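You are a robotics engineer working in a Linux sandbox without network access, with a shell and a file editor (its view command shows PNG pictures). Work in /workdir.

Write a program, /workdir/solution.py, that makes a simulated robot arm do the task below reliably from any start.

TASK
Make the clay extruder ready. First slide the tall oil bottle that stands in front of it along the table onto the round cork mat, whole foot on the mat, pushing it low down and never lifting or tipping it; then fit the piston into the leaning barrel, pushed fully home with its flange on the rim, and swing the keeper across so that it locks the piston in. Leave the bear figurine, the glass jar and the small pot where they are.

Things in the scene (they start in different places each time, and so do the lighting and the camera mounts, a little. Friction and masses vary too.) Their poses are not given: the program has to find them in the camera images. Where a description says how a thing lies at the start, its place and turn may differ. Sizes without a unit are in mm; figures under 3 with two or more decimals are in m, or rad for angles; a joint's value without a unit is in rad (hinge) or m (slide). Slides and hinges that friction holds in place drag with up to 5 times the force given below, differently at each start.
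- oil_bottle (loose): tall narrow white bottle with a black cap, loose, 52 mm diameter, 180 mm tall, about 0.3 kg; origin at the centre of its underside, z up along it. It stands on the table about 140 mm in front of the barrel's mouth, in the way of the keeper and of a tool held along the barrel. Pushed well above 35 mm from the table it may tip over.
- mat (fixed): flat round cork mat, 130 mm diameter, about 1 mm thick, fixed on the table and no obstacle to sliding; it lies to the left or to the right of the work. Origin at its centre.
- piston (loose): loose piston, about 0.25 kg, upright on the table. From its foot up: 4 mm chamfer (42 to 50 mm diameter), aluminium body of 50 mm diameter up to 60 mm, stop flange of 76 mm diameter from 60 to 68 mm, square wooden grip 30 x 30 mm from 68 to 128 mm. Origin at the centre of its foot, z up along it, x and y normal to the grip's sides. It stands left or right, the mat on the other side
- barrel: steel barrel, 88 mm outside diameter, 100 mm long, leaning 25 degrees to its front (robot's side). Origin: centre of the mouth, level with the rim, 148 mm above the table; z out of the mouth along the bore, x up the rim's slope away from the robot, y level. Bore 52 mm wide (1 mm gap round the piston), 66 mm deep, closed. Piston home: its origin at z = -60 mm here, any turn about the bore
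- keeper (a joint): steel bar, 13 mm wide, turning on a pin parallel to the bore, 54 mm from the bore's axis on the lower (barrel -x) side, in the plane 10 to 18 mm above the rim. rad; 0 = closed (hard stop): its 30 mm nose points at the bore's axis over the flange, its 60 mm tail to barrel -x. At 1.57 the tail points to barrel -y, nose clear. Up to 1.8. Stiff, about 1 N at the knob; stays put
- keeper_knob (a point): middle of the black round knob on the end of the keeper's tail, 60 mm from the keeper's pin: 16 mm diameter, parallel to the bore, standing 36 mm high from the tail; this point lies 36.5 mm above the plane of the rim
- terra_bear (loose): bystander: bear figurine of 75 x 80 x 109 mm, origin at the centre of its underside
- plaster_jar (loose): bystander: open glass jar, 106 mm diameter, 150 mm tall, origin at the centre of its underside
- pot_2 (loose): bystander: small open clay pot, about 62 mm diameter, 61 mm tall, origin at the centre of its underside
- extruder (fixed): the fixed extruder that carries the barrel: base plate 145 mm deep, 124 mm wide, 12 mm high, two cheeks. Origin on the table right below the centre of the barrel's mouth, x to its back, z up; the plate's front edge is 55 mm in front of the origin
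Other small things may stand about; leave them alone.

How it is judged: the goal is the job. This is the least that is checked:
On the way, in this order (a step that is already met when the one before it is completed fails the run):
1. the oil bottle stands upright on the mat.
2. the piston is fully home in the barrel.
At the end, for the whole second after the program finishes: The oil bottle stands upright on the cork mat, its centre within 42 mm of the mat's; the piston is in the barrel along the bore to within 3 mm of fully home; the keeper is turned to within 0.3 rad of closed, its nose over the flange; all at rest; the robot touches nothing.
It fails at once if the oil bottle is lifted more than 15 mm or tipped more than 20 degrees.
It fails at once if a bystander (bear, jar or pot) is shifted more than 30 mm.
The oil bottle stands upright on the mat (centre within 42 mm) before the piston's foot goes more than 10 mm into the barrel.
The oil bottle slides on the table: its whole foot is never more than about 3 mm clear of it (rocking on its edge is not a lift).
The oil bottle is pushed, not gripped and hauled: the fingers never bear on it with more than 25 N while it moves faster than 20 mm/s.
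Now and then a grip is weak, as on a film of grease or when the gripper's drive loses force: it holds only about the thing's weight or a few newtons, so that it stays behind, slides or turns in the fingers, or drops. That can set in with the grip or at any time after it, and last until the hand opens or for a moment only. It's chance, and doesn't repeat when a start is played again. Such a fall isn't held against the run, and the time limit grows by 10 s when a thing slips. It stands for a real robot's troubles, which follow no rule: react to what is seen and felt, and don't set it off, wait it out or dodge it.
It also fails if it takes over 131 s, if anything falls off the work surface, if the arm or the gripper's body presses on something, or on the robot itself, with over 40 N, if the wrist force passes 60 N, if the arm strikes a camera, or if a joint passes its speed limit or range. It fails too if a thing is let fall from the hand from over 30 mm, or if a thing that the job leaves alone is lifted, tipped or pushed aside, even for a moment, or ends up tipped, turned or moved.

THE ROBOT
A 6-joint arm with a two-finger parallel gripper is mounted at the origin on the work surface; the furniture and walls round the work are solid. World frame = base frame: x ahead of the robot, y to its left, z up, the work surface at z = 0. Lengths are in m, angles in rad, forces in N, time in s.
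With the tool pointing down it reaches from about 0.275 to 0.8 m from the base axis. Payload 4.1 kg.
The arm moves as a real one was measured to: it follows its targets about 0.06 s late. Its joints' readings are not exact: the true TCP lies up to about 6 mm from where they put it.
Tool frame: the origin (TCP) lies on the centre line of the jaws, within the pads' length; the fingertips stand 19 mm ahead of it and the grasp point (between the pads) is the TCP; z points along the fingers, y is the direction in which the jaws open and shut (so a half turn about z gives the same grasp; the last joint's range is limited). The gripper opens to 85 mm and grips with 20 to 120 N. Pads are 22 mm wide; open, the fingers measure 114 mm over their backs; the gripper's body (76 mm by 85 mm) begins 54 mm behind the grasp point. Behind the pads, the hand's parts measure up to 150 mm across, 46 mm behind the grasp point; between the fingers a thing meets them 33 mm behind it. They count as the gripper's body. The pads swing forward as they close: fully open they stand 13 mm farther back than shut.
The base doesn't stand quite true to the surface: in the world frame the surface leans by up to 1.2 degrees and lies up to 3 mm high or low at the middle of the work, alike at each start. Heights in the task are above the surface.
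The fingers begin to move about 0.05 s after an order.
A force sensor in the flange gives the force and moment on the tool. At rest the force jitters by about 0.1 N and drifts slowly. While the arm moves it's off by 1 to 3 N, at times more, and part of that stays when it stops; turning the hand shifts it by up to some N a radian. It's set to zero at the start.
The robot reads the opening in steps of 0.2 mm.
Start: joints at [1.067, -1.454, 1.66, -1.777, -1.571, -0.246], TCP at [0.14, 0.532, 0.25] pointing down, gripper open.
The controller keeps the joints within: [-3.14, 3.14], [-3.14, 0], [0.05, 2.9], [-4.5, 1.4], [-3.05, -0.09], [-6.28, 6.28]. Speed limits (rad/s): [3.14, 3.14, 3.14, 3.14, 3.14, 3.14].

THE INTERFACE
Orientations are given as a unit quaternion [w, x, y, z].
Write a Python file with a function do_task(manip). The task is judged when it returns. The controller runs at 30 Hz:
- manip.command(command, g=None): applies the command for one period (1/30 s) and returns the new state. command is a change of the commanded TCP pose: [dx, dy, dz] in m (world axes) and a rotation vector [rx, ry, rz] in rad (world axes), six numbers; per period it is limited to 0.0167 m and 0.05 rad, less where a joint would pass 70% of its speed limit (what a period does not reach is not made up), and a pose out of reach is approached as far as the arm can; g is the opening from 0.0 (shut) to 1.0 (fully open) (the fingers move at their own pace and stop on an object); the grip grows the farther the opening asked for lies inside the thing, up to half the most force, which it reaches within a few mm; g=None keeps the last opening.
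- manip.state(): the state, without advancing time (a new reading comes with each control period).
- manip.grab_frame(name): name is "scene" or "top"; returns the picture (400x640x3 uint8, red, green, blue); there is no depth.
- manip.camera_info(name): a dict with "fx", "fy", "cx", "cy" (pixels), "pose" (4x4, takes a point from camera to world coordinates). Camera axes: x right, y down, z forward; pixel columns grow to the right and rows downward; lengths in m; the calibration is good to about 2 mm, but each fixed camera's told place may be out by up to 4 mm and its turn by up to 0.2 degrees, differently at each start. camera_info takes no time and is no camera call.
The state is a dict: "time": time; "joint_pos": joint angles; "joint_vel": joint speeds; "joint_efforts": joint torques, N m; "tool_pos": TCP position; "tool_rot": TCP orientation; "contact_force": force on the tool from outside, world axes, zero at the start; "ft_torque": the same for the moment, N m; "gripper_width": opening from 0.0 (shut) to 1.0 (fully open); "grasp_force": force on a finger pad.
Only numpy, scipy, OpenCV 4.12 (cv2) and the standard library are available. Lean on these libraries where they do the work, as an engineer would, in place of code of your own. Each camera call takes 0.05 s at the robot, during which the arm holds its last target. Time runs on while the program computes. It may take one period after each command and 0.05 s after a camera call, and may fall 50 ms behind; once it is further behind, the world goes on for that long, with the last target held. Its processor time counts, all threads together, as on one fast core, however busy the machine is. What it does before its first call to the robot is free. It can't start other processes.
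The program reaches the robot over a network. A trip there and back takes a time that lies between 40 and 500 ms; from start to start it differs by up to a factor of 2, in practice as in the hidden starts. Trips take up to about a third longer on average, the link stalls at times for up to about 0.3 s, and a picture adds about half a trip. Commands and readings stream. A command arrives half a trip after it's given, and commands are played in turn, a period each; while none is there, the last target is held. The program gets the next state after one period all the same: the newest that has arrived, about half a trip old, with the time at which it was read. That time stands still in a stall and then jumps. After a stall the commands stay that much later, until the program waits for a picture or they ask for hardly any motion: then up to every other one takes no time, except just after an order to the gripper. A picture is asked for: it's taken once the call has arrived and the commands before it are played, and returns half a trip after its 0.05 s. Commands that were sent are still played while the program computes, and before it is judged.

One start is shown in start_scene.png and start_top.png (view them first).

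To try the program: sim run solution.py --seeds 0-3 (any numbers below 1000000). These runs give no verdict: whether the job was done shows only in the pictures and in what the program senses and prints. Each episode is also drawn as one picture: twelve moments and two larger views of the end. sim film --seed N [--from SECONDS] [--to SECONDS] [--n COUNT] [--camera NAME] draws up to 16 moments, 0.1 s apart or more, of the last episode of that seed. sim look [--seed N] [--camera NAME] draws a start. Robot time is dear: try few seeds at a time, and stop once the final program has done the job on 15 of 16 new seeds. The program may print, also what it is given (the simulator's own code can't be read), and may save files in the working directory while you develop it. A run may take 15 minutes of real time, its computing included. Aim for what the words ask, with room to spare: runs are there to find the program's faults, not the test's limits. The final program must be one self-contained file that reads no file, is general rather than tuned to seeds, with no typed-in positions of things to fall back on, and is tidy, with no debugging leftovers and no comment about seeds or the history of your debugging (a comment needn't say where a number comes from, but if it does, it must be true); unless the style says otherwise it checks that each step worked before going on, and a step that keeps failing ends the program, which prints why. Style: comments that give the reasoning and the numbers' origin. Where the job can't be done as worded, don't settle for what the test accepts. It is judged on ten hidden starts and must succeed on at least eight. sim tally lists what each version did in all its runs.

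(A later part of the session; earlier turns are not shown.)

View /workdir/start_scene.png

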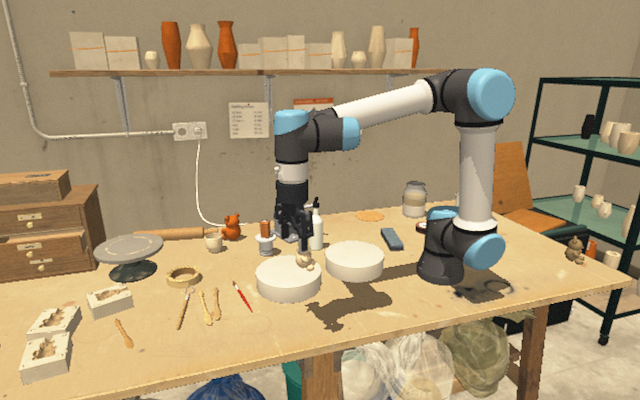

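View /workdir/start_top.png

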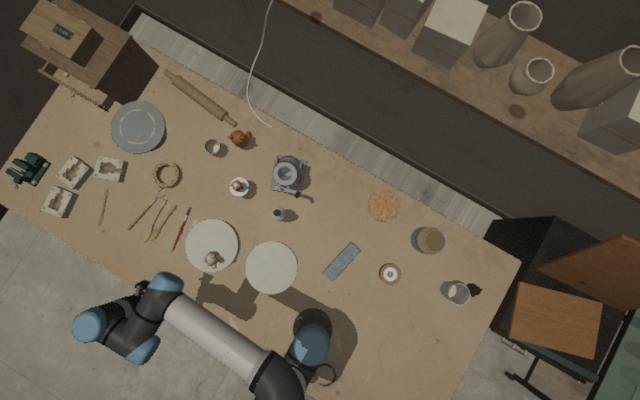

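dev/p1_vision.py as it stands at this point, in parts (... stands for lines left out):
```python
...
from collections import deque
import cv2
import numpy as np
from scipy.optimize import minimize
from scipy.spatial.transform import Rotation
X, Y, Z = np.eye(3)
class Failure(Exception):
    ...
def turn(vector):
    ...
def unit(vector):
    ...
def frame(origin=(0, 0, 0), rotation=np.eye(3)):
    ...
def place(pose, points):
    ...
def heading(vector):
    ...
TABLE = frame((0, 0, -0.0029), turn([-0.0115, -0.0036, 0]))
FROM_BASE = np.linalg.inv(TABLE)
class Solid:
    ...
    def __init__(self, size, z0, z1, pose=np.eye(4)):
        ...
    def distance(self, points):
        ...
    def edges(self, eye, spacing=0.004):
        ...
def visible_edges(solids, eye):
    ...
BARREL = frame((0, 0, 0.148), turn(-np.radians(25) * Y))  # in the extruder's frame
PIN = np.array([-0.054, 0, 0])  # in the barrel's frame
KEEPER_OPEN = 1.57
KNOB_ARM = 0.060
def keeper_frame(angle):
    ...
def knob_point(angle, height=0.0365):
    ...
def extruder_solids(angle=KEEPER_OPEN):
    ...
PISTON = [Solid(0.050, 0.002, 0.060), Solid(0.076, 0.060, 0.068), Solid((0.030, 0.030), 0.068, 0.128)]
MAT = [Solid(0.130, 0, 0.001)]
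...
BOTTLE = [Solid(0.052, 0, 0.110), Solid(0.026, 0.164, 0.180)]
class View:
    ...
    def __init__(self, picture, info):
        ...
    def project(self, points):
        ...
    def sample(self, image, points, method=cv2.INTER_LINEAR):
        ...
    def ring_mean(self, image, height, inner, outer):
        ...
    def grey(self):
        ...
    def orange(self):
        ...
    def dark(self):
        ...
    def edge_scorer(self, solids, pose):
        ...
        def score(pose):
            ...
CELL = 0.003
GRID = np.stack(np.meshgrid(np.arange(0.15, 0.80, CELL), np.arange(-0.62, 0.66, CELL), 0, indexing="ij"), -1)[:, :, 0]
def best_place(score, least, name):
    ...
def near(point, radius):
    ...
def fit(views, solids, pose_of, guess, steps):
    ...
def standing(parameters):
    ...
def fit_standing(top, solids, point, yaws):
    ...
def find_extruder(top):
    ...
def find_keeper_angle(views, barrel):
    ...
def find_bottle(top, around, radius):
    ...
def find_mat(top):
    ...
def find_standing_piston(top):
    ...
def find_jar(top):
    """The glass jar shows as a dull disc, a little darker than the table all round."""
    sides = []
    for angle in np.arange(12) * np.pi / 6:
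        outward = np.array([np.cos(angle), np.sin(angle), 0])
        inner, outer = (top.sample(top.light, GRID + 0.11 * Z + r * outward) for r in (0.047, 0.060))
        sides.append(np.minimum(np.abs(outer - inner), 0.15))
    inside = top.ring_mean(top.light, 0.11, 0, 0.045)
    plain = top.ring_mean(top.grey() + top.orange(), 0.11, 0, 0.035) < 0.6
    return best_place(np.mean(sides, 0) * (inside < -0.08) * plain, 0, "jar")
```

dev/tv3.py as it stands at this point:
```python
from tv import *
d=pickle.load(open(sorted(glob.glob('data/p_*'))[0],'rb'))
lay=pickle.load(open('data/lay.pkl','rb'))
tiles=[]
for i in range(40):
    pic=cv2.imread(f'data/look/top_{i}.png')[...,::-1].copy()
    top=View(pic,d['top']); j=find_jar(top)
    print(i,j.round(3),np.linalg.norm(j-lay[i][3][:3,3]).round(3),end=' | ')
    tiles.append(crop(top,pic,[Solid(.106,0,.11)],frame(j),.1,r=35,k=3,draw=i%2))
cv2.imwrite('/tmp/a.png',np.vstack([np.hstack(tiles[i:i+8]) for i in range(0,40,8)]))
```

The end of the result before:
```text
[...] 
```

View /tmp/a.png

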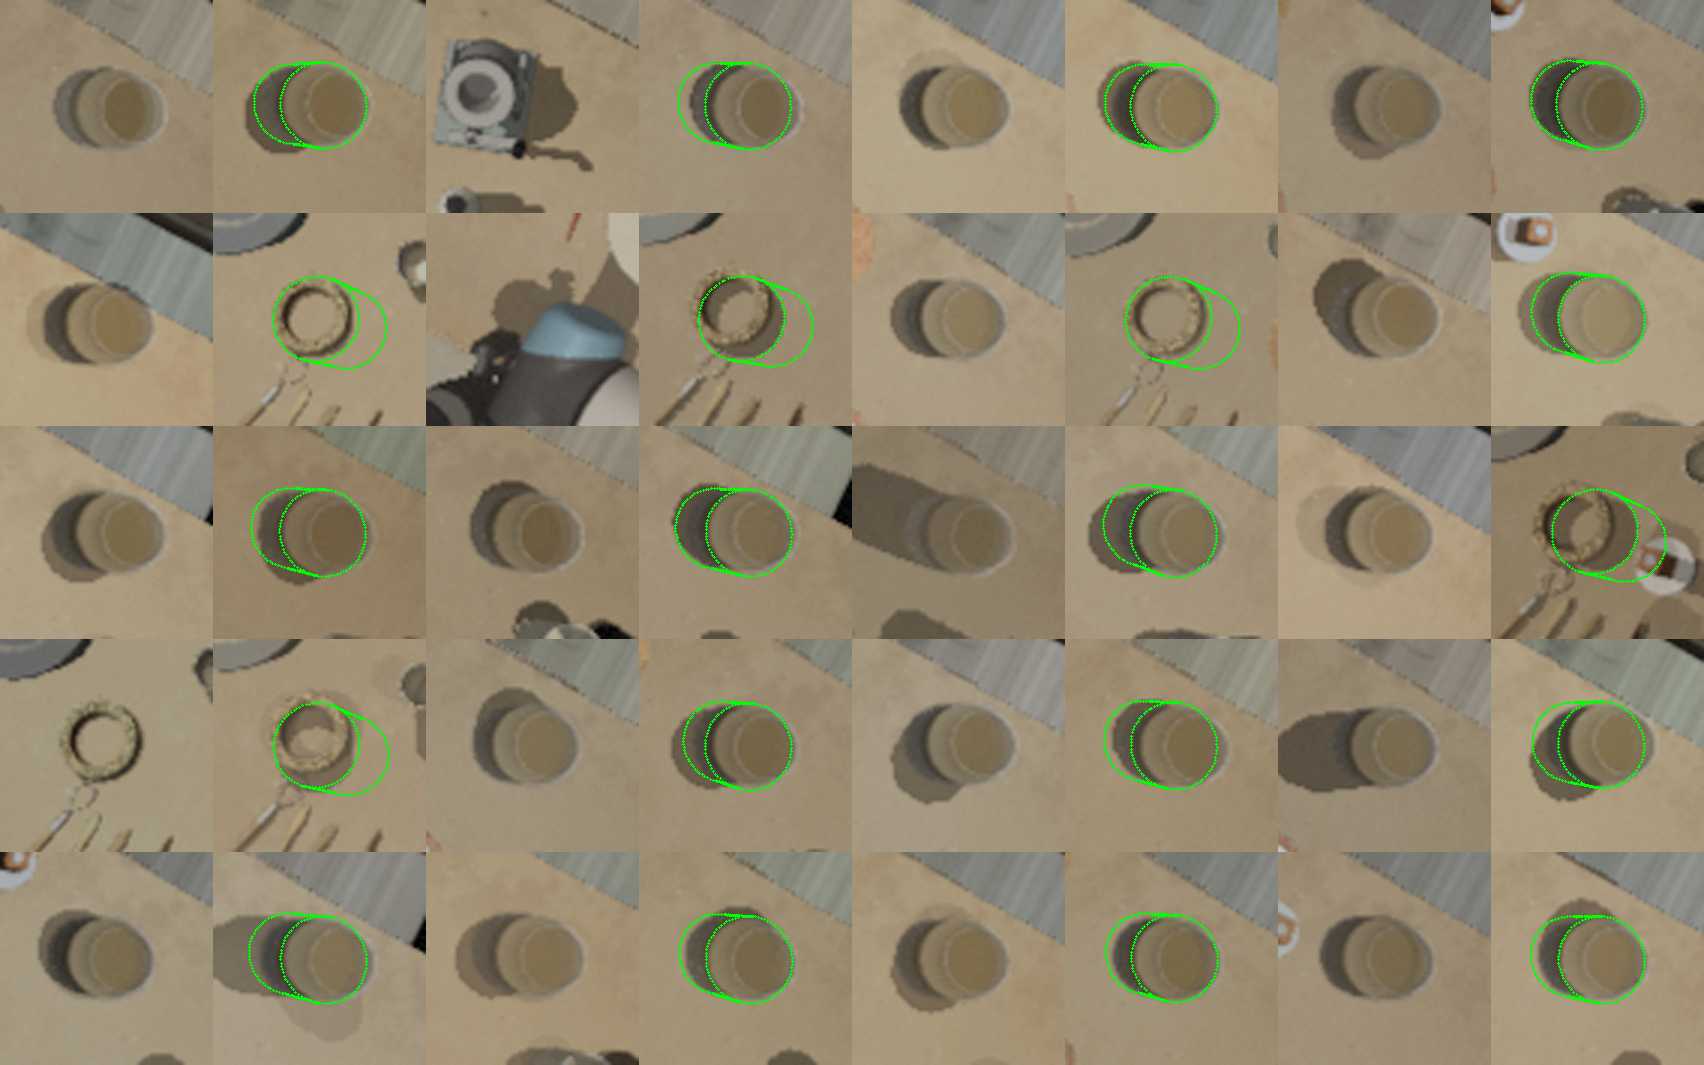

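```bash
cd /workdir; python3 - <<'E'
s=open('dev/p1_vision.py').read()
s=s.replace('''    return best_place(np.mean(sides, 0) * (inside < -0.08) * plain, 0, "jar")''','''    rough = top.ring_mean(np.abs(cv2.Laplacian(cv2.GaussianBlur(top.light, (0, 0), 1), -1)), 0.11, 0, 0.040)
    return best_place((np.mean(sides, 0) - 2 * rough + 1) * (inside < -0.02) * plain, 0, "jar")''')
open('dev/p1_vision.py','w').write(s)
E
python3 dev/tv3.py | tr '|' '\n' | awk '{print $1,$2,$3,$4,$5,$6,$7}' | paste - - - -
cat > dev/p2_arm.py <<'E'


# ---------------------------------------------------------------- arm

PERIOD = 1 / 30
FULL_OPENING = 0.085
FINGERTIP = 0.019
FLANGE = 0.256  # from the TCP back to where moments are taken: found by pressing on the table
SAFE_HEIGHT = 0.24  # of the TCP: the fingertips then clear the bottle and the knob (0.18) by 40 mm
ANSWER_TIME = 0.6  # from an order to the reading of its effect: the longest trip plus the arm's lag


def tool_rotation(pointing, jaws):
    """The tool pointing along one vector with its jaws opening as nearly as may be along another."""
    x = unit(np.cross(jaws, pointing))
    return np.c_[x, np.cross(unit(pointing), x), unit(pointing)]


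def shifted(pose, offset):
    return frame(pose[:3, 3] + offset, pose[:3, :3])


def backed(pose, distance):
    """The tool drawn back along its own axis."""
    return shifted(pose, -distance * pose[:3, 2])


def raised(pose, height):
    return shifted(pose, (height - pose[2, 3]) * Z)


def rotation_between(start, end):
    return Rotation.from_matrix(end[:3, :3] @ start[:3, :3].T).as_rotvec()


def hand_solids(opening):
    """Fingers, knuckles (150 mm across when fully open), body and wrist, in the tool frame."""
    return [*(Solid((0.022, 0.015), -0.030, FINGERTIP, frame((0, side * (opening + 0.015) / 2, 0))) for side in (-1, 1)),
            Solid((0.040, 0.115 + 0.41 * opening), -0.075, -0.030),
            Solid((0.076, 0.085), -0.120, -0.054),
            Solid(0.086, -0.270, -0.120)]


def clearance_to(obstacles, opening):
    """A function giving the least gap between the obstacles and the hand over some tool poses."""
    hand = hand_solids(opening)
    on_hand, on_obstacles = (np.vstack([s.edges(3 * X, 0.012)[0] for s in group]) for group in (hand, obstacles))

    def clearance(poses):
        hand_points = np.vstack([place(pose, on_hand) for pose in poses])
        obstacle_points = np.vstack([place(np.linalg.inv(pose), on_obstacles) for pose in poses])
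        return min(*(s.distance(hand_points).min() for s in obstacles),
                   *(s.distance(obstacle_points).min() for s in hand))
    return clearance


def moved(solids, pose):
    return [Solid(2 * (s.half[0] if s.round else s.half[:2]), -s.half[2], s.half[2], pose @ s.pose) for s in solids]


class Arm:
    """Streams commands and keeps track of the commanded pose, which runs ahead of the readings."""

    def __init__(self, manip):
        self.manip = manip
        self.readings = deque(maxlen=5)
        self.read(manip.state())
        self.pose = self.measured
        self.opening = FULL_OPENING

    def read(self, state):
        self.state = state
        self.time = state["time"]
        self.width = state["gripper_width"] * FULL_OPENING
        rotation = Rotation.from_quat(state["tool_rot"], scalar_first=True).as_matrix()
        self.measured = FROM_BASE @ frame(state["tool_pos"], rotation)
        self.readings.append(np.array([state["contact_force"], state["ft_torque"]]) @ TABLE[:3, :3])

    @property
    def wrench(self):
        """Force and moment (two rows), averaged over the last few readings."""
        return np.mean(self.readings, 0)

    @property
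    def force(self):
        return self.readings[-1][0]

    @property
    def lag(self):
        return np.linalg.norm(self.pose[:3, 3] - self.measured[:3, 3])

    def step(self, pose):
        change = np.array([pose[:3, 3] - self.pose[:3, 3], rotation_between(self.pose, pose)]) @ TABLE[:3, :3].T
        self.pose = pose
        self.read(self.manip.command(change.ravel(), self.opening / FULL_OPENING))

    def wait(self, seconds=ANSWER_TIME):
        """Hold still, by the clock of the readings, which stops while the link stalls."""
        end = self.time + seconds
        while self.time < end:
            self.step(self.pose)

    def settle(self):
        """Wait until the readings show the arm at rest on its target."""
        end = self.time + 2
        while self.lag > 0.0005 or np.abs(self.state["joint_vel"]).max() > 0.015:
            if self.time > end:
                raise Failure(f"the arm stays {self.lag * 1000:.0f} mm from its target")
            self.step(self.pose)

    def follow(self, path, duration, watch=None):
        """Run along path(0..1), starting and stopping smoothly; watch is called at each period."""
        count = int(np.ceil(duration / PERIOD))
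        for i in range(1, count + 1):
            self.step(path(0.5 - 0.5 * np.cos(np.pi * i / count)))
            if watch:
                watch()

    def move(self, pose, speed=0.4, watch=None):
        """Go straight to pose, at a peak of speed, 1.2 rad/s and 1.5 m/s^2."""
        start = self.pose
        offset, rotation = pose[:3, 3] - start[:3, 3], rotation_between(start, pose)
        length = np.linalg.norm(offset)
        duration = np.pi * max(length / speed / 2, np.linalg.norm(rotation) / 1.2 / 2, np.sqrt(length / 3), 0.05)
        self.follow(lambda u: frame(start[:3, 3] + u * offset, turn(u * rotation) @ start[:3, :3]), duration, watch)

    def travel(self, pose, speed=0.4):
        """Go up to the safe height, across, and down to pose."""
        height = max(SAFE_HEIGHT, pose[2, 3])
        if self.pose[2, 3] < SAFE_HEIGHT:
            self.move(raised(self.pose, SAFE_HEIGHT))
        self.move(raised(pose, height))
        if pose[2, 3] < height:
            self.move(pose, speed)

    def creep(self, path, length, lead, stop):
        """Feel along path(0..length) until stop(); tells whether it was stopped.

        The arm is stiff (16 to 28 N/mm on the table) and news of a contact comes late, so the
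        target is never let run more than lead ahead of the last reading: that bounds the force.
        """
        done, last_progress = 0, self.time
        while not stop():
            if done >= length and self.lag < 0.0003:
                return False
            if done < length and self.lag < lead:
                done, last_progress = min(done + lead / 12, length), self.time
            elif self.time > last_progress + 1.5:
                break
            self.step(path(done))
        return True

    def feel(self, direction, length, limit, lead=0.0013):
        """Creep in a straight line until the force against the motion has grown by limit."""
        start, before = self.pose, self.wrench[0]
        return self.creep(lambda s: shifted(start, s * direction), length, lead,
                          lambda: (before - self.force) @ direction > limit)

    def set_jaws(self, opening):
        """Open or close and wait until the fingers have arrived or stopped; gives their gap."""
        self.opening = opening
        started, changed, width = self.time, self.time, self.width
        while abs(self.width - opening) > 0.001 and (self.time < started + ANSWER_TIME + 0.2 or self.time < changed + 0.2):
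            self.step(self.pose)
            if abs(self.width - width) > 0.0003:
                changed, width = self.time, self.width
        return self.width

    def handy(self, rotation):
        """Of a grasp and its half turn, the one that needs less turning from here."""
        flipped = rotation @ turn(np.pi * Z)
        return max(rotation, flipped, key=lambda r: np.trace(r.T @ self.pose[:3, :3]))
E
cat > dev/p3_task.py <<'E'


# ---------------------------------------------------------------- the job

BOTTLE_RADIUS = 0.026
PUSH_GAP = 0.034  # the bottle nests between the fingertips and cannot roll off to either side
PUSH_TILT = np.radians(35)  # from upright: keeps the gripper's body about 12 mm off the bottle
GRIP_HEIGHT = 0.112  # of the TCP over the piston's foot: whole pads on the grip, palm 17 mm over it
GRIP_OPENING = 0.058  # the grip's diagonal (42 mm) plus the cameras' error on either side
HOME = -0.060


def push_pose(bottle, direction, roll):
    """The tool pose in which both fingertips touch the bottle, ready to push it along direction.

    roll leans the hand sideways, to the left of direction.
    """
    side = np.cross(Z, direction)
    rotation = turn(-roll * direction) @ tool_rotation(np.sin(PUSH_TILT) * direction - np.cos(PUSH_TILT) * Z, side)
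    # The fingertips' corners; at this gap the pads stand about 2 mm farther back than shut.
    corners = np.array([[x, y * s, FINGERTIP - 0.002] for x in (-0.011, 0.011)
                        for y in (PUSH_GAP / 2, PUSH_GAP / 2 + 0.010) for s in (-1, 1)]) @ rotation.T
    contact = corners[np.argsort(-corners @ direction)[:4]].mean(0)
    reach = np.sqrt(BOTTLE_RADIUS ** 2 - (PUSH_GAP / 2 * np.cos(roll)) ** 2)
    point = bottle - reach * direction - contact
    point[2] = 0.009 - corners[:, 2].min()  # 9 mm under the lowest corner puts the contacts near 25 mm
    return frame(point, rotation)


class Slipped(Exception):
    """The piston is no longer held as it should be."""


class Job:
    def __init__(self, manip):
        self.manip = manip
        self.arm = Arm(manip)
        self.camera_error = {"top": np.zeros(3), "scene": np.zeros(3)}
        top = self.look("top")
        self.extruder = find_extruder(top)
        self.bottle = find_bottle(top, place(self.extruder, [-0.14, 0, 0]), 0.06)
        self.mat = find_mat(top)
        self.piston = find_standing_piston(top)
        self.jar = find_jar(top)
        self.keeper_angle = find_keeper_angle([top], self.barrel)

    @property
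    def barrel(self):
        return self.extruder @ BARREL

    def look(self, name):
        info = dict(self.manip.camera_info(name))
        info["pose"] = shifted(np.array(info["pose"]), -self.camera_error[name])
        picture = self.manip.grab_frame(name)
        self.arm.read(self.manip.state())
        return View(picture, info)

    def fixed_obstacles(self):
        return moved(extruder_solids(self.keeper_angle), self.extruder) + [Solid(0.106, 0, 0.150, frame(self.jar))]

    # ------------------------------------------------------------ bottle

    def plan_push(self):
        """A straight push, as a function of the distance pushed (negative: the run-up).

        The fingertips hold the bottle over about 40 degrees either way, so the hand may start
        up to 20 degrees askew, and it may lean sideways, to pass the piston and the knob.
        """
        start, length, direction = self.bottle, np.linalg.norm(self.mat - self.bottle), unit(self.mat - self.bottle)
        clearance = clearance_to(self.fixed_obstacles() + moved(PISTON, self.piston), PUSH_GAP)

        def push(skew, roll):
            def path(distance):
                facing = turn(skew * np.clip(1 - distance / min(length, 0.10), 0, 1) * Z) @ direction
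                return push_pose(start + distance * (direction if distance > 0 else facing), facing, roll)
            return path

        plans = []
        for skew in np.radians([0, -10, 10, -20, 20]):
            for roll in np.radians([0, -8, 8, -15, 15]):
                path = push(skew, roll)
                poses = [path(d) for d in np.linspace(-0.018, min(length, 0.18), 7)]
                gap = clearance(poses + [shifted(poses[0], h * Z) for h in (0.04, 0.08, 0.12)])
                plans.append((min(gap, 0.025) - 0.01 * (abs(skew) + abs(roll)), gap, path, skew, roll))
                if not skew and not roll and gap > 0.025:
                    return path, length
        _, gap, path, skew, roll = max(plans, key=lambda plan: plan[0])
        LOG("push plan", gap, skew, roll)
        if gap < 0.004:
            raise Failure("there is no room behind the bottle to push it")
        return path, length

    def push_bottle(self):
        arm = self.arm
        for _ in range(3):
            plan, length = self.plan_push()
            flip = frame(rotation=plan(0)[:3, :3].T @ arm.handy(plan(0)[:3, :3]))

            def path(distance):
                return plan(distance) @ flip

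            arm.opening = PUSH_GAP
            arm.travel(path(-0.018), 0.2)
            before = arm.wrench[0]

            def watch():
                if np.linalg.norm(arm.wrench[0] - before) > 20:  # sliding takes about 2 N
                    raise Failure("the push is blocked")

            # Meet the bottle slowly, so that it is not knocked, and only then speed up.
            arm.follow(lambda u: path(-0.018 + 0.030 * u), 1.5, watch)
            arm.follow(lambda u: path(0.012 + (length - 0.012) * u), 0.6 + length / 0.06, watch)
            arm.move(backed(path(length - 0.015), 0.04), 0.12)
            arm.travel(raised(self.grasp_pose(), SAFE_HEIGHT))
            arm.settle()
            self.bottle = find_bottle(self.look("top"), self.mat, length + 0.05)
            miss = self.bottle - self.mat
            LOG("bottle miss", miss, "dir", unit(self.mat - plan(0)[:3, 3]))
            if np.linalg.norm(miss) < 0.025:  # the whole foot is on the mat up to 39 mm
                return
        raise Failure("the bottle does not end up on the mat")

    # ------------------------------------------------------------ piston

    def align_scene_camera(self):
        """Shift the scene camera across its line of sight until it agrees on the extruder."""
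        scene = self.look("scene")
        sight = unit(self.barrel[:3, 3] - scene.eye)
        across = np.array([unit(np.cross(sight, Z)), unit(np.cross(np.cross(sight, Z), sight))])
        solids = extruder_solids(self.keeper_angle)
        score = scene.edge_scorer(solids, self.extruder)
        shifts = np.mgrid[-0.018:0.019:0.003, -0.018:0.019:0.003].reshape(2, -1).T
        guess = max(shifts, key=lambda shift: score(shifted(self.extruder, shift @ across)))
        shift, quality = fit([scene], solids, lambda s: shifted(self.extruder, s @ across), guess, (0.002, 0.002))
        LOG("scene shift", shift, quality)
        self.camera_error["scene"] += shift @ across

    def grasp_pose(self):
        """From above, on the pair of the grip's sides that leaves the knuckles more room."""
        clearance = clearance_to(self.fixed_obstacles(), GRIP_OPENING)
        poses = [frame(place(self.piston, GRIP_HEIGHT * Z), self.arm.handy(tool_rotation(-Z, self.piston[:3, side])))
                 for side in (0, 1)]
        return max(poses, key=lambda p: min(clearance([p]), 0.04) + 0.005 * abs(p[:3, 1] @ self.extruder[:3, 0]))

    def check_grip(self):
        if self.arm.width < 0.024:
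            raise Slipped("the piston has left the fingers")

    def piston_in_hand(self):
        """Measure the piston's pose in the tool frame: it can slide along the pads and turn on them."""
        self.arm.settle()
        scene, tool = self.look("scene"), self.arm.pose
        self.check_grip()

        def held(slide, swing, shift):
            return frame((shift, 0, 0), turn(swing * Y)) @ frame((0, 0, GRIP_HEIGHT + slide), turn(np.pi * Y))

        across = unit(np.cross(tool[:3, 3] - scene.eye, tool[:3, 2]))
        score = scene.edge_scorer(PISTON, tool @ held(0, 0, 0))

        def pose_of(p):
            return shifted(tool @ held(p[0], p[1], 0), p[2] * across)

        guess = max(((slide, 0, shift) for slide in np.arange(-0.018, 0.036, 0.003) for shift in np.arange(-0.012, 0.013, 0.003)),
                    key=lambda p: score(pose_of(p)))
        found, quality = fit([scene], PISTON, pose_of, guess, (0.002, 0.03, 0.002))
        LOG("in hand slide,swing,shift", found, quality, "across", across, pose=pose_of(found))
        return found

    def pick_piston(self):
        arm = self.arm
        grasp = self.grasp_pose()
        arm.opening = GRIP_OPENING
        arm.travel(grasp, 0.2)
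        arm.settle()
        width = arm.set_jaws(0.015)
        LOG("grip", width, arm.state["grasp_force"])
        self.check_grip()
        before = arm.wrench
        arm.move(shifted(grasp, 0.015 * Z), 0.06, self.check_grip)
        self.piston_in_hand()
        LOG("weight", arm.wrench - before)

    def insert_piston(self):
        arm = self.arm
        axis = self.barrel[:3, 2]
        # With the jaws opening up and down the slope, the pads' faces bear the piston's leaning weight.
        rotation = arm.handy(tool_rotation(-axis, self.barrel[:3, 0]))
        hover = frame(place(self.barrel, (GRIP_HEIGHT + 0.065) * Z), rotation)
        arm.move(raised(arm.pose, hover[2, 3] + 0.015), 0.35, self.check_grip)
        arm.move(hover, 0.35, self.check_grip)
        slide, swing, shift = self.piston_in_hand()
        reach = GRIP_HEIGHT + slide

        def foot():
            return place(np.linalg.inv(self.barrel), place(arm.measured, reach * Z))

        arm.move(backed(hover, reach - GRIP_HEIGHT + 0.008 - 0.065), 0.1, self.check_grip)
        arm.settle()
        arm.wait(0.2)
        for _ in range(10):
            free = arm.wrench
            if not arm.feel(-axis, foot()[2] + 0.012, 3.5):
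                break
            arm.wait()
            self.check_grip()
            force, moment = arm.wrench - free
            moment -= np.cross(-(FLANGE + reach) * axis, force)  # now about the centre of the foot
            contact = np.cross(axis, moment) / (force @ axis)
            B = self.barrel[:3, :3]
            LOG("contact at foot", foot(), "F", force @ B, "c", contact @ B)
            arm.move(shifted(frame(arm.measured[:3, 3], rotation), 0.0015 * axis), 0.02)
            arm.move(shifted(arm.pose, -0.0025 * unit(contact)), 0.02)
            arm.settle()
            arm.wait(0.2)
        else:
            raise Failure("the piston does not find the bore")
        LOG("entered", foot())
        self.piston_in_hand()

        def slide_in(depth, lead, limit):
            start, give = arm.pose, np.zeros(3)

            def path(distance):
                sideways = arm.force - free[0]
                sideways -= (sideways @ axis) * axis
                give[:] += unit(sideways) * np.clip(np.linalg.norm(sideways) - 2, 0, 15) * 0.0001 * PERIOD
                return shifted(start, give - distance * axis)

            stopped = arm.creep(path, foot()[2] - depth, lead, lambda: (arm.force - free[0]) @ axis > limit)
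            LOG("slide", stopped, foot(), (arm.force - free[0]) @ self.barrel[:3, :3])
            return stopped

        slide_in(HOME + 0.010, 0.004, 12) or slide_in(HOME - 0.008, 0.0013, 12)
        arm.wait()
        LOG("home", foot(), (arm.force - free[0]) @ self.barrel[:3, :3], tool=arm.measured, barrel=self.barrel)
        self.extruder = shifted(self.extruder, self.barrel[:3, :3] @ (foot() - HOME * Z))
        arm.move(frame(arm.measured[:3, 3], rotation))
        arm.set_jaws(0.045)
        arm.move(backed(arm.pose, 0.05), 0.15)

    # ------------------------------------------------------------ keeper

    def close_keeper(self):
        arm = self.arm
        # The fingertips stay 10 mm over the keeper's bar (18 mm over the rim); the jaws open along the swing.
        hold = frame((-KNOB_ARM, 0, 0.028 + FINGERTIP), tool_rotation(-Z, Y))
        start = self.keeper_angle
        first = (self.barrel @ keeper_frame(start) @ hold)[:3, :3]
        hold = hold @ frame(rotation=first.T @ arm.handy(first))

        def at(angle):
            return self.barrel @ keeper_frame(angle) @ hold

        def feel(first, last):
            before = arm.wrench[0]
            return arm.creep(lambda s: at(first - s / KNOB_ARM), (first - last) * KNOB_ARM, 0.0025,
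                             lambda: np.linalg.norm(arm.force - before) > 10)

        arm.opening = 0.045
        arm.move(backed(at(start), 0.055), 0.25)
        arm.move(at(start), 0.1)
        LOG("knob", arm.set_jaws(0.020), arm.force)
        arm.follow(lambda u: at(start + u * (1.1 - start)), 1.2)
        arm.settle()
        LOG("k1", arm.force, feel(1.1, 0.65), arm.force)
        arm.follow(lambda u: at(0.65 + u * (0.15 - 0.65)), 1.0)
        arm.settle()
        LOG("k2", arm.force, feel(0.15, -0.15), arm.force, place(np.linalg.inv(self.barrel), arm.measured[:3, 3]))
        arm.move(frame(arm.measured[:3, 3], arm.pose[:3, :3]))
        arm.set_jaws(0.040)
        arm.move(backed(arm.pose, 0.06), 0.15)
        arm.move(frame(turn(-0.6 * Z) @ (0.42 * unit(self.extruder[:3, 3])) + 0.28 * Z, arm.handy(tool_rotation(-Z, Y))))
        arm.settle()
        LOG("keeper", find_keeper_angle([self.look("top"), self.look("scene")], self.barrel))


def do_task(manip):
    try:
        job = Job(manip)
        job.push_bottle()
        job.align_scene_camera()
        job.pick_piston()
        job.insert_piston()
        job.close_keeper()
    except Failure as failure:
        print("Stopped:", failure)
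E
cat > dev/harness.py <<'E'


import pickle, time as _t
np.set_printoptions(precision=4,suppress=True,linewidth=170)
_D={'log':[],'pics':[],'states':[]}; _M=[None]
def LOG(*a,**k):
    t=_M[0].state()['time']; _D['log'].append((t,a,k,len(_D['pics'])))
    print('%.1f'%t,*[round(float(x),4) if isinstance(x,float) else x for x in a])
class _W:
    def __init__(s,m): s.m=m
    def state(s): return s.m.state()
    def camera_info(s,n): return s.m.camera_info(n)
    def command(s,c,g=None):
        st=s.m.command(c,g); _D['states'].append(st); return st
    def grab_frame(s,n):
        p=s.m.grab_frame(n); _D['pics'].append((n,p,s.m.state())); return p
_do=do_task
_ov=View.__init__
def _vi(self,p,info): _ov(self,p,info); _D.setdefault('infos',[]).append(info)
View.__init__=_vi
def do_task(m):
    _M[0]=m; _D['cams']={c:m.camera_info(c) for c in('top','scene')}
    name='data/r_%d.pkl'%(_t.time_ns()//1000%10**10); print(name)
    try: _do(_W(m))
    finally:
        q=np.array([s['joint_pos'] for s in _D['states']]); print('q',q.min(0).round(2),q.max(0).round(2))
        pickle.dump(_D,open(name,'wb'))
E
cat dev/p1_vision.py dev/p2_arm.py dev/p3_task.py > dev/full.py; cat dev/full.py dev/harness.py > dev/run.py
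cat > dev/tplan.py <<'E'
import sys,pickle,time; sys.path.insert(0,'dev')
import full as S
from full import *
out=[]
S.LOG=lambda *a:out.append(np.round(a[1:],3))
for i,(e,b,m,p) in enumerate(pickle.load(open('data/lay.pkl','rb'))):
    j=Job.__new__(Job); j.extruder,j.bottle,j.mat,j.piston,j.jar,j.keeper_angle=e,b,m,p,np.array([.32,-.46,0]),1.57
    t=time.process_time(); out.clear(); path,l=j.plan_push(); print(i,out,round(l,2),round(time.process_time()-t,2))
E
python3 dev/tplan.py
```

```text
0 [ 0.327 -0.458 0. ] 0.801	1 [ 0.366 -0.455 0. ] 0.917	2 [ 0.324 -0.506 0. ] 0.348	3 [ 0.336 -0.473 0. ] 0.794
4 [ 0.327 -0.446 0. ] 0.285	5 [ 0.33 -0.44 0. ] 0.265	6 [ 0.321 -0.443 0. ] 0.827	7 [ 0.303 -0.434 0. ] 0.175
8 [ 0.363 -0.485 0. ] 0.767	9 [ 0.339 -0.452 0. ] 0.756	10 [0.15 0.406 0. ] 0.35 	11 [ 0.324 -0.494 0. ] 0.76
12 [ 0.336 -0.41 0. ] 0.77	13 [0.171 0.415 0. ] 0.86 	14 [ 0.36 -0.446 0. ] 0.807	15 [ 0.288 -0.455 0. ] 0.131
16 [ 0.315 -0.518 0. ] 0.351	17 [ 0.312 -0.485 0. ] 0.924	18 [ 0.279 -0.5 0. ] 0.9	19 [ 0.315 -0.515 0. ] 0.335
20 [ 0.327 -0.446 0. ] 0.248	21 [ 0.261 -0.461 0. ] 0.299	22 [ 0.318 -0.464 0. ] 0.732	23 [ 0.474 -0.425 0. ] 0.879
24 [ 0.324 -0.461 0. ] 0.75	25 [ 0.237 -0.437 0. ] 0.389	26 [ 0.333 -0.428 0. ] 0.772	27 [ 0.306 -0.377 0. ] 0.747
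28 [ 0.345 -0.458 0. ] 0.332	29 [ 0.309 -0.467 0. ] 0.939	30 [ 0.345 -0.431 0. ] 0.744	31 [ 0.354 -0.458 0. ] 0.869
32 [ 0.303 -0.404 0. ] 0.169	33 [ 0.288 -0.533 0. ] 0.293	34 [ 0.306 -0.482 0. ] 0.243	35 [ 0.297 -0.455 0. ] 0.884
36 [ 0.306 -0.494 0. ] 0.219	37 [ 0.306 -0.44 0. ] 0.691	38 [ 0.288 -0.491 0. ] 0.135	39 [ 0.333 -0.476 0. ] 0.911
      			
0 [array([ 0.025,  0.   , -0.14 ])] 0.25 0.12
1 [array([ 0.027,  0.   , -0.14 ])] 0.33 0.12
2 [array([ 0.024, -0.175,  0.14 ])] 0.29 0.12
3 [array([ 0.024,  0.   , -0.14 ])] 0.41 0.12
4 [array([ 0.026, -0.175,  0.14 ])] 0.37 0.12
5 [array([ 0.027, -0.175,  0.   ])] 0.37 0.12
6 [array([ 0.019,  0.   , -0.14 ])] 0.34 0.12
7 [array([ 0.025, -0.175,  0.   ])] 0.22 0.12
8 [array([ 0.009,  0.349, -0.262])] 0.4 0.12
9 [array([ 0.026,  0.   , -0.14 ])] 0.37 0.12
10 [array([ 0.026,  0.   , -0.14 ])] 0.4 0.12
11 [array([ 0.023,  0.   , -0.262])] 0.28 0.12
12 [array([ 0.02 ,  0.349, -0.262])] 0.45 0.12
13 [array([ 0.03 , -0.175,  0.   ])] 0.22 0.12
14 [array([ 0.025,  0.   , -0.14 ])] 0.36 0.12
15 [array([ 0.025, -0.175,  0.14 ])] 0.36 0.12
16 [array([ 0.026, -0.349,  0.14 ])] 0.27 0.12
17 [array([ 0.031,  0.   , -0.14 ])] 0.38 0.12
18 [array([ 0.016,  0.   , -0.14 ])] 0.37 0.12
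19 [array([ 0.028, -0.349,  0.   ])] 0.21 0.12
20 [array([0.025, 0.   , 0.14 ])] 0.26 0.12
21 [array([ 0.025, -0.349,  0.   ])] 0.29 0.12
22 [array([ 0.028,  0.   , -0.14 ])] 0.22 0.12
23 [array([ 0.027,  0.   , -0.14 ])] 0.44 0.12
24 [array([ 0.028,  0.   , -0.14 ])] 0.36 0.12
25 [array([ 0.028, -0.175,  0.   ])] 0.34 0.12
26 [array([ 0.028,  0.175, -0.14 ])] 0.37 0.12
27 [array([ 0.026,  0.175, -0.262])] 0.4 0.12
28 [array([ 0.03 , -0.349,  0.   ])] 0.29 0.12
29 [array([ 0.032,  0.   , -0.14 ])] 0.36 0.12
30 [array([ 0.027,  0.   , -0.262])] 0.3 0.12
31 [array([ 0.026,  0.   , -0.14 ])] 0.33 0.12
32 [array([ 0.025, -0.175,  0.14 ])] 0.27 0.12
33 [array([ 0.026, -0.349,  0.262])] 0.23 0.12
34 [array([0.023, 0.   , 0.262])] 0.29 0.12
35 [array([ 0.027,  0.175, -0.14 ])] 0.27 0.12
36 [array([ 0.027, -0.175,  0.14 ])] 0.18 0.12
37 [array([ 0.024,  0.   , -0.14 ])] 0.35 0.12
38 [array([0.024, 0.   , 0.262])] 0.36 0.12
39 [array([ 0.024,  0.   , -0.262])] 0.31 0.12
```

```bash
cd /workdir; sim run dev/run.py --seeds 1-2
```

```text
seed 1: ran (34.09 s, 0.89 s of it while the program computed)
  peaks (forces smoothed over 0.04 s; joint_speed as a share of its limit): {'wrist_N': 4.61, 'joint_speed': 0.37}
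  printed:
    data/r_4715307857.pkl
    1.0 push plan 0.0252 0.0 -0.1396
    17.1 bottle miss [-0.0048  0.0043  0.    ] dir [ 0.0036 -0.996  -0.0894]
    17.6 scene shift [-0.0013 -0.0043] 0.5012
    19.9 grip 0.03 56.9052
    21.1 in hand slide,swing,shift [-0.0042 -0.0009 -0.0017] 0.6003 across [0.5595 0.8289 0.    ]
    21.1 weight [[-0.1884  0.1481 -3.4456]
     [ 0.0315  0.0706 -0.0016]]
    24.5 in hand slide,swing,shift [-0.003   0.0022 -0.0015] 0.5636 across [0.7272 0.5679 0.3856]
    30.1 contact at foot [ 0.      0.     -0.0033] F [ 1.2521 -0.0685  0.3133] c [ 0.3134  0.2076 -0.    ]
    Stopped: the arm stays 1 mm from its target
    q [-0.48 -1.71  0.93 -3.14 -2.21 -2.12] [ 1.07 -0.96  2.32 -1.46 -1.42 -0.25]
seed 2: stopped at 21.22 s: the program stopped with an error, or used up its computing time (21.22 s, 0.74 s of it while the program computed)
  peaks (forces smoothed over 0.04 s; joint_speed as a share of its limit): {'wrist_N': 3.04, 'joint_speed': 0.51}
  printed:
    Traceback (most recent call last):
      File "/workdir/dev/run.py", line 768, in do_task
        try: _do(_W(m))
             ~~~^^^^^^^
      File "/workdir/dev/run.py", line 741, in do_task
        job.insert_piston()
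        ~~~~~~~~~~~~~~~~~^^
      File "/workdir/dev/run.py", line 647, in insert_piston
        arm.move(raised(arm.pose, hover[2, 3] + 0.015), 0.35, self.check_grip)
        ~~~~~~~~^^^^^^^^^^^^^^^^^^^^^^^^^^^^^^^^^^^^^^^^^^^^^^^^^^^^^^^^^^^^^^
      File "/workdir/dev/run.py", line 410, in move
        self.follow(lambda u: frame(start[:3, 3] + u * offset, turn(u * rotation) @ start[:3, :3]), duration, watch)
        ~~~~~~~~~~~^^^^^^^^^^^^^^^^^^^^^^^^^^^^^^^^^^^^^^^^^^^^^^^^^^^^^^^^^^^^^^^^^^^^^^^^^^^^^^^^^^^^^^^^^^^^^^^^^
      File "/workdir/dev/run.py", line 402, in follow
        watch()
        ~~~~~^^
      File "/workdir/dev/run.py", line 604, in check_grip
        raise Slipped("the piston has left the fingers")
    program.Slipped: the piston has left the fingers
    data/r_4715315443.pkl
    1.0 push plan 0.0251 -0.1745 0.0
    16.2 bottle miss [ 0.0057 -0.0052  0.    ] dir [ 0.2997  0.95   -0.0871]
    16.7 scene shift [ 0.0013 -0.0096] 0.5076
    19.2 grip 0.0292 61.9652
    20.5 in hand slide,swing,shift [0.0143 0.0342 0.0003] 0.6268 across [0.8038 0.5949 0.    ]
    20.5 weight [[-0.2376 -0.2553 -6.7322]
     [ 0.0158  0.1563  0.0148]]
    q [-0.63 -2.1   1.66 -2.88 -1.58 -2.24] [ 1.07 -1.1   2.53 -1.74 -0.97 -0.25]
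seed 1 drawn, picture: /workdir/pics/film_6_1.png
seed 2 drawn, picture: /workdir/pics/film_6_2.png
2 run
```

View /workdir/pics/film_6_1.png

```bash
cd /workdir; cat > dev/plot.py <<'E'
import sys,pickle,numpy as np,cv2
d=pickle.load(open(sys.argv[1],'rb')); t0,t1=float(sys.argv[2]),float(sys.argv[3])
S=[s for s in d['states'] if t0<=s['time']<=t1]; t=np.array([s['time'] for s in S])
g=lambda k:np.array([np.atleast_1d(s[k]) for s in S])
rows=[('F',g('contact_force')),('T',g('ft_torque')),('dpos mm',(g('tool_pos')-g('tool_pos')[-1])*1e3),('width mm',g('gripper_width')*85),('grasp',g('grasp_force'))]
W,H=1500,230; out=[]
for n,v in rows:
    im=np.full((H,W,3),255,np.uint8); lo,hi=v.min(),v.max()+1e-6
    for x in np.arange(np.ceil(t0),t1):
        c=int((x-t0)/(t1-t0)*W); im[:,c]=220; cv2.putText(im,'%d'%x,(c,H-3),0,.4,(0,0,0))
    for y in np.linspace(lo,hi,5):
        r=int(H-15-(y-lo)/(hi-lo)*(H-30)); im[r]=220; cv2.putText(im,'%.2f'%y,(0,r),0,.4,(0,0,0))
    for j in range(v.shape[1]):
        cv2.polylines(im,[np.c_[(t-t0)/(t1-t0)*W,H-15-(v[:,j]-lo)/(hi-lo)*(H-30)].astype(np.int32)],False,[(0,0,255),(0,160,0),(255,0,0)][j],1,cv2.LINE_AA)
    cv2.putText(im,n,(70,15),0,.6,(0,0,0)); out.append(im)
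cv2.imwrite(sys.argv[4],np.vstack(out))
E
python3 dev/plot.py data/r_4715307857.pkl 24 34 /tmp/a.png;python3 dev/plot.py data/r_4715315443.pkl 16 21.5 /tmp/b.png
```

View /tmp/a.png

View /tmp/b.png

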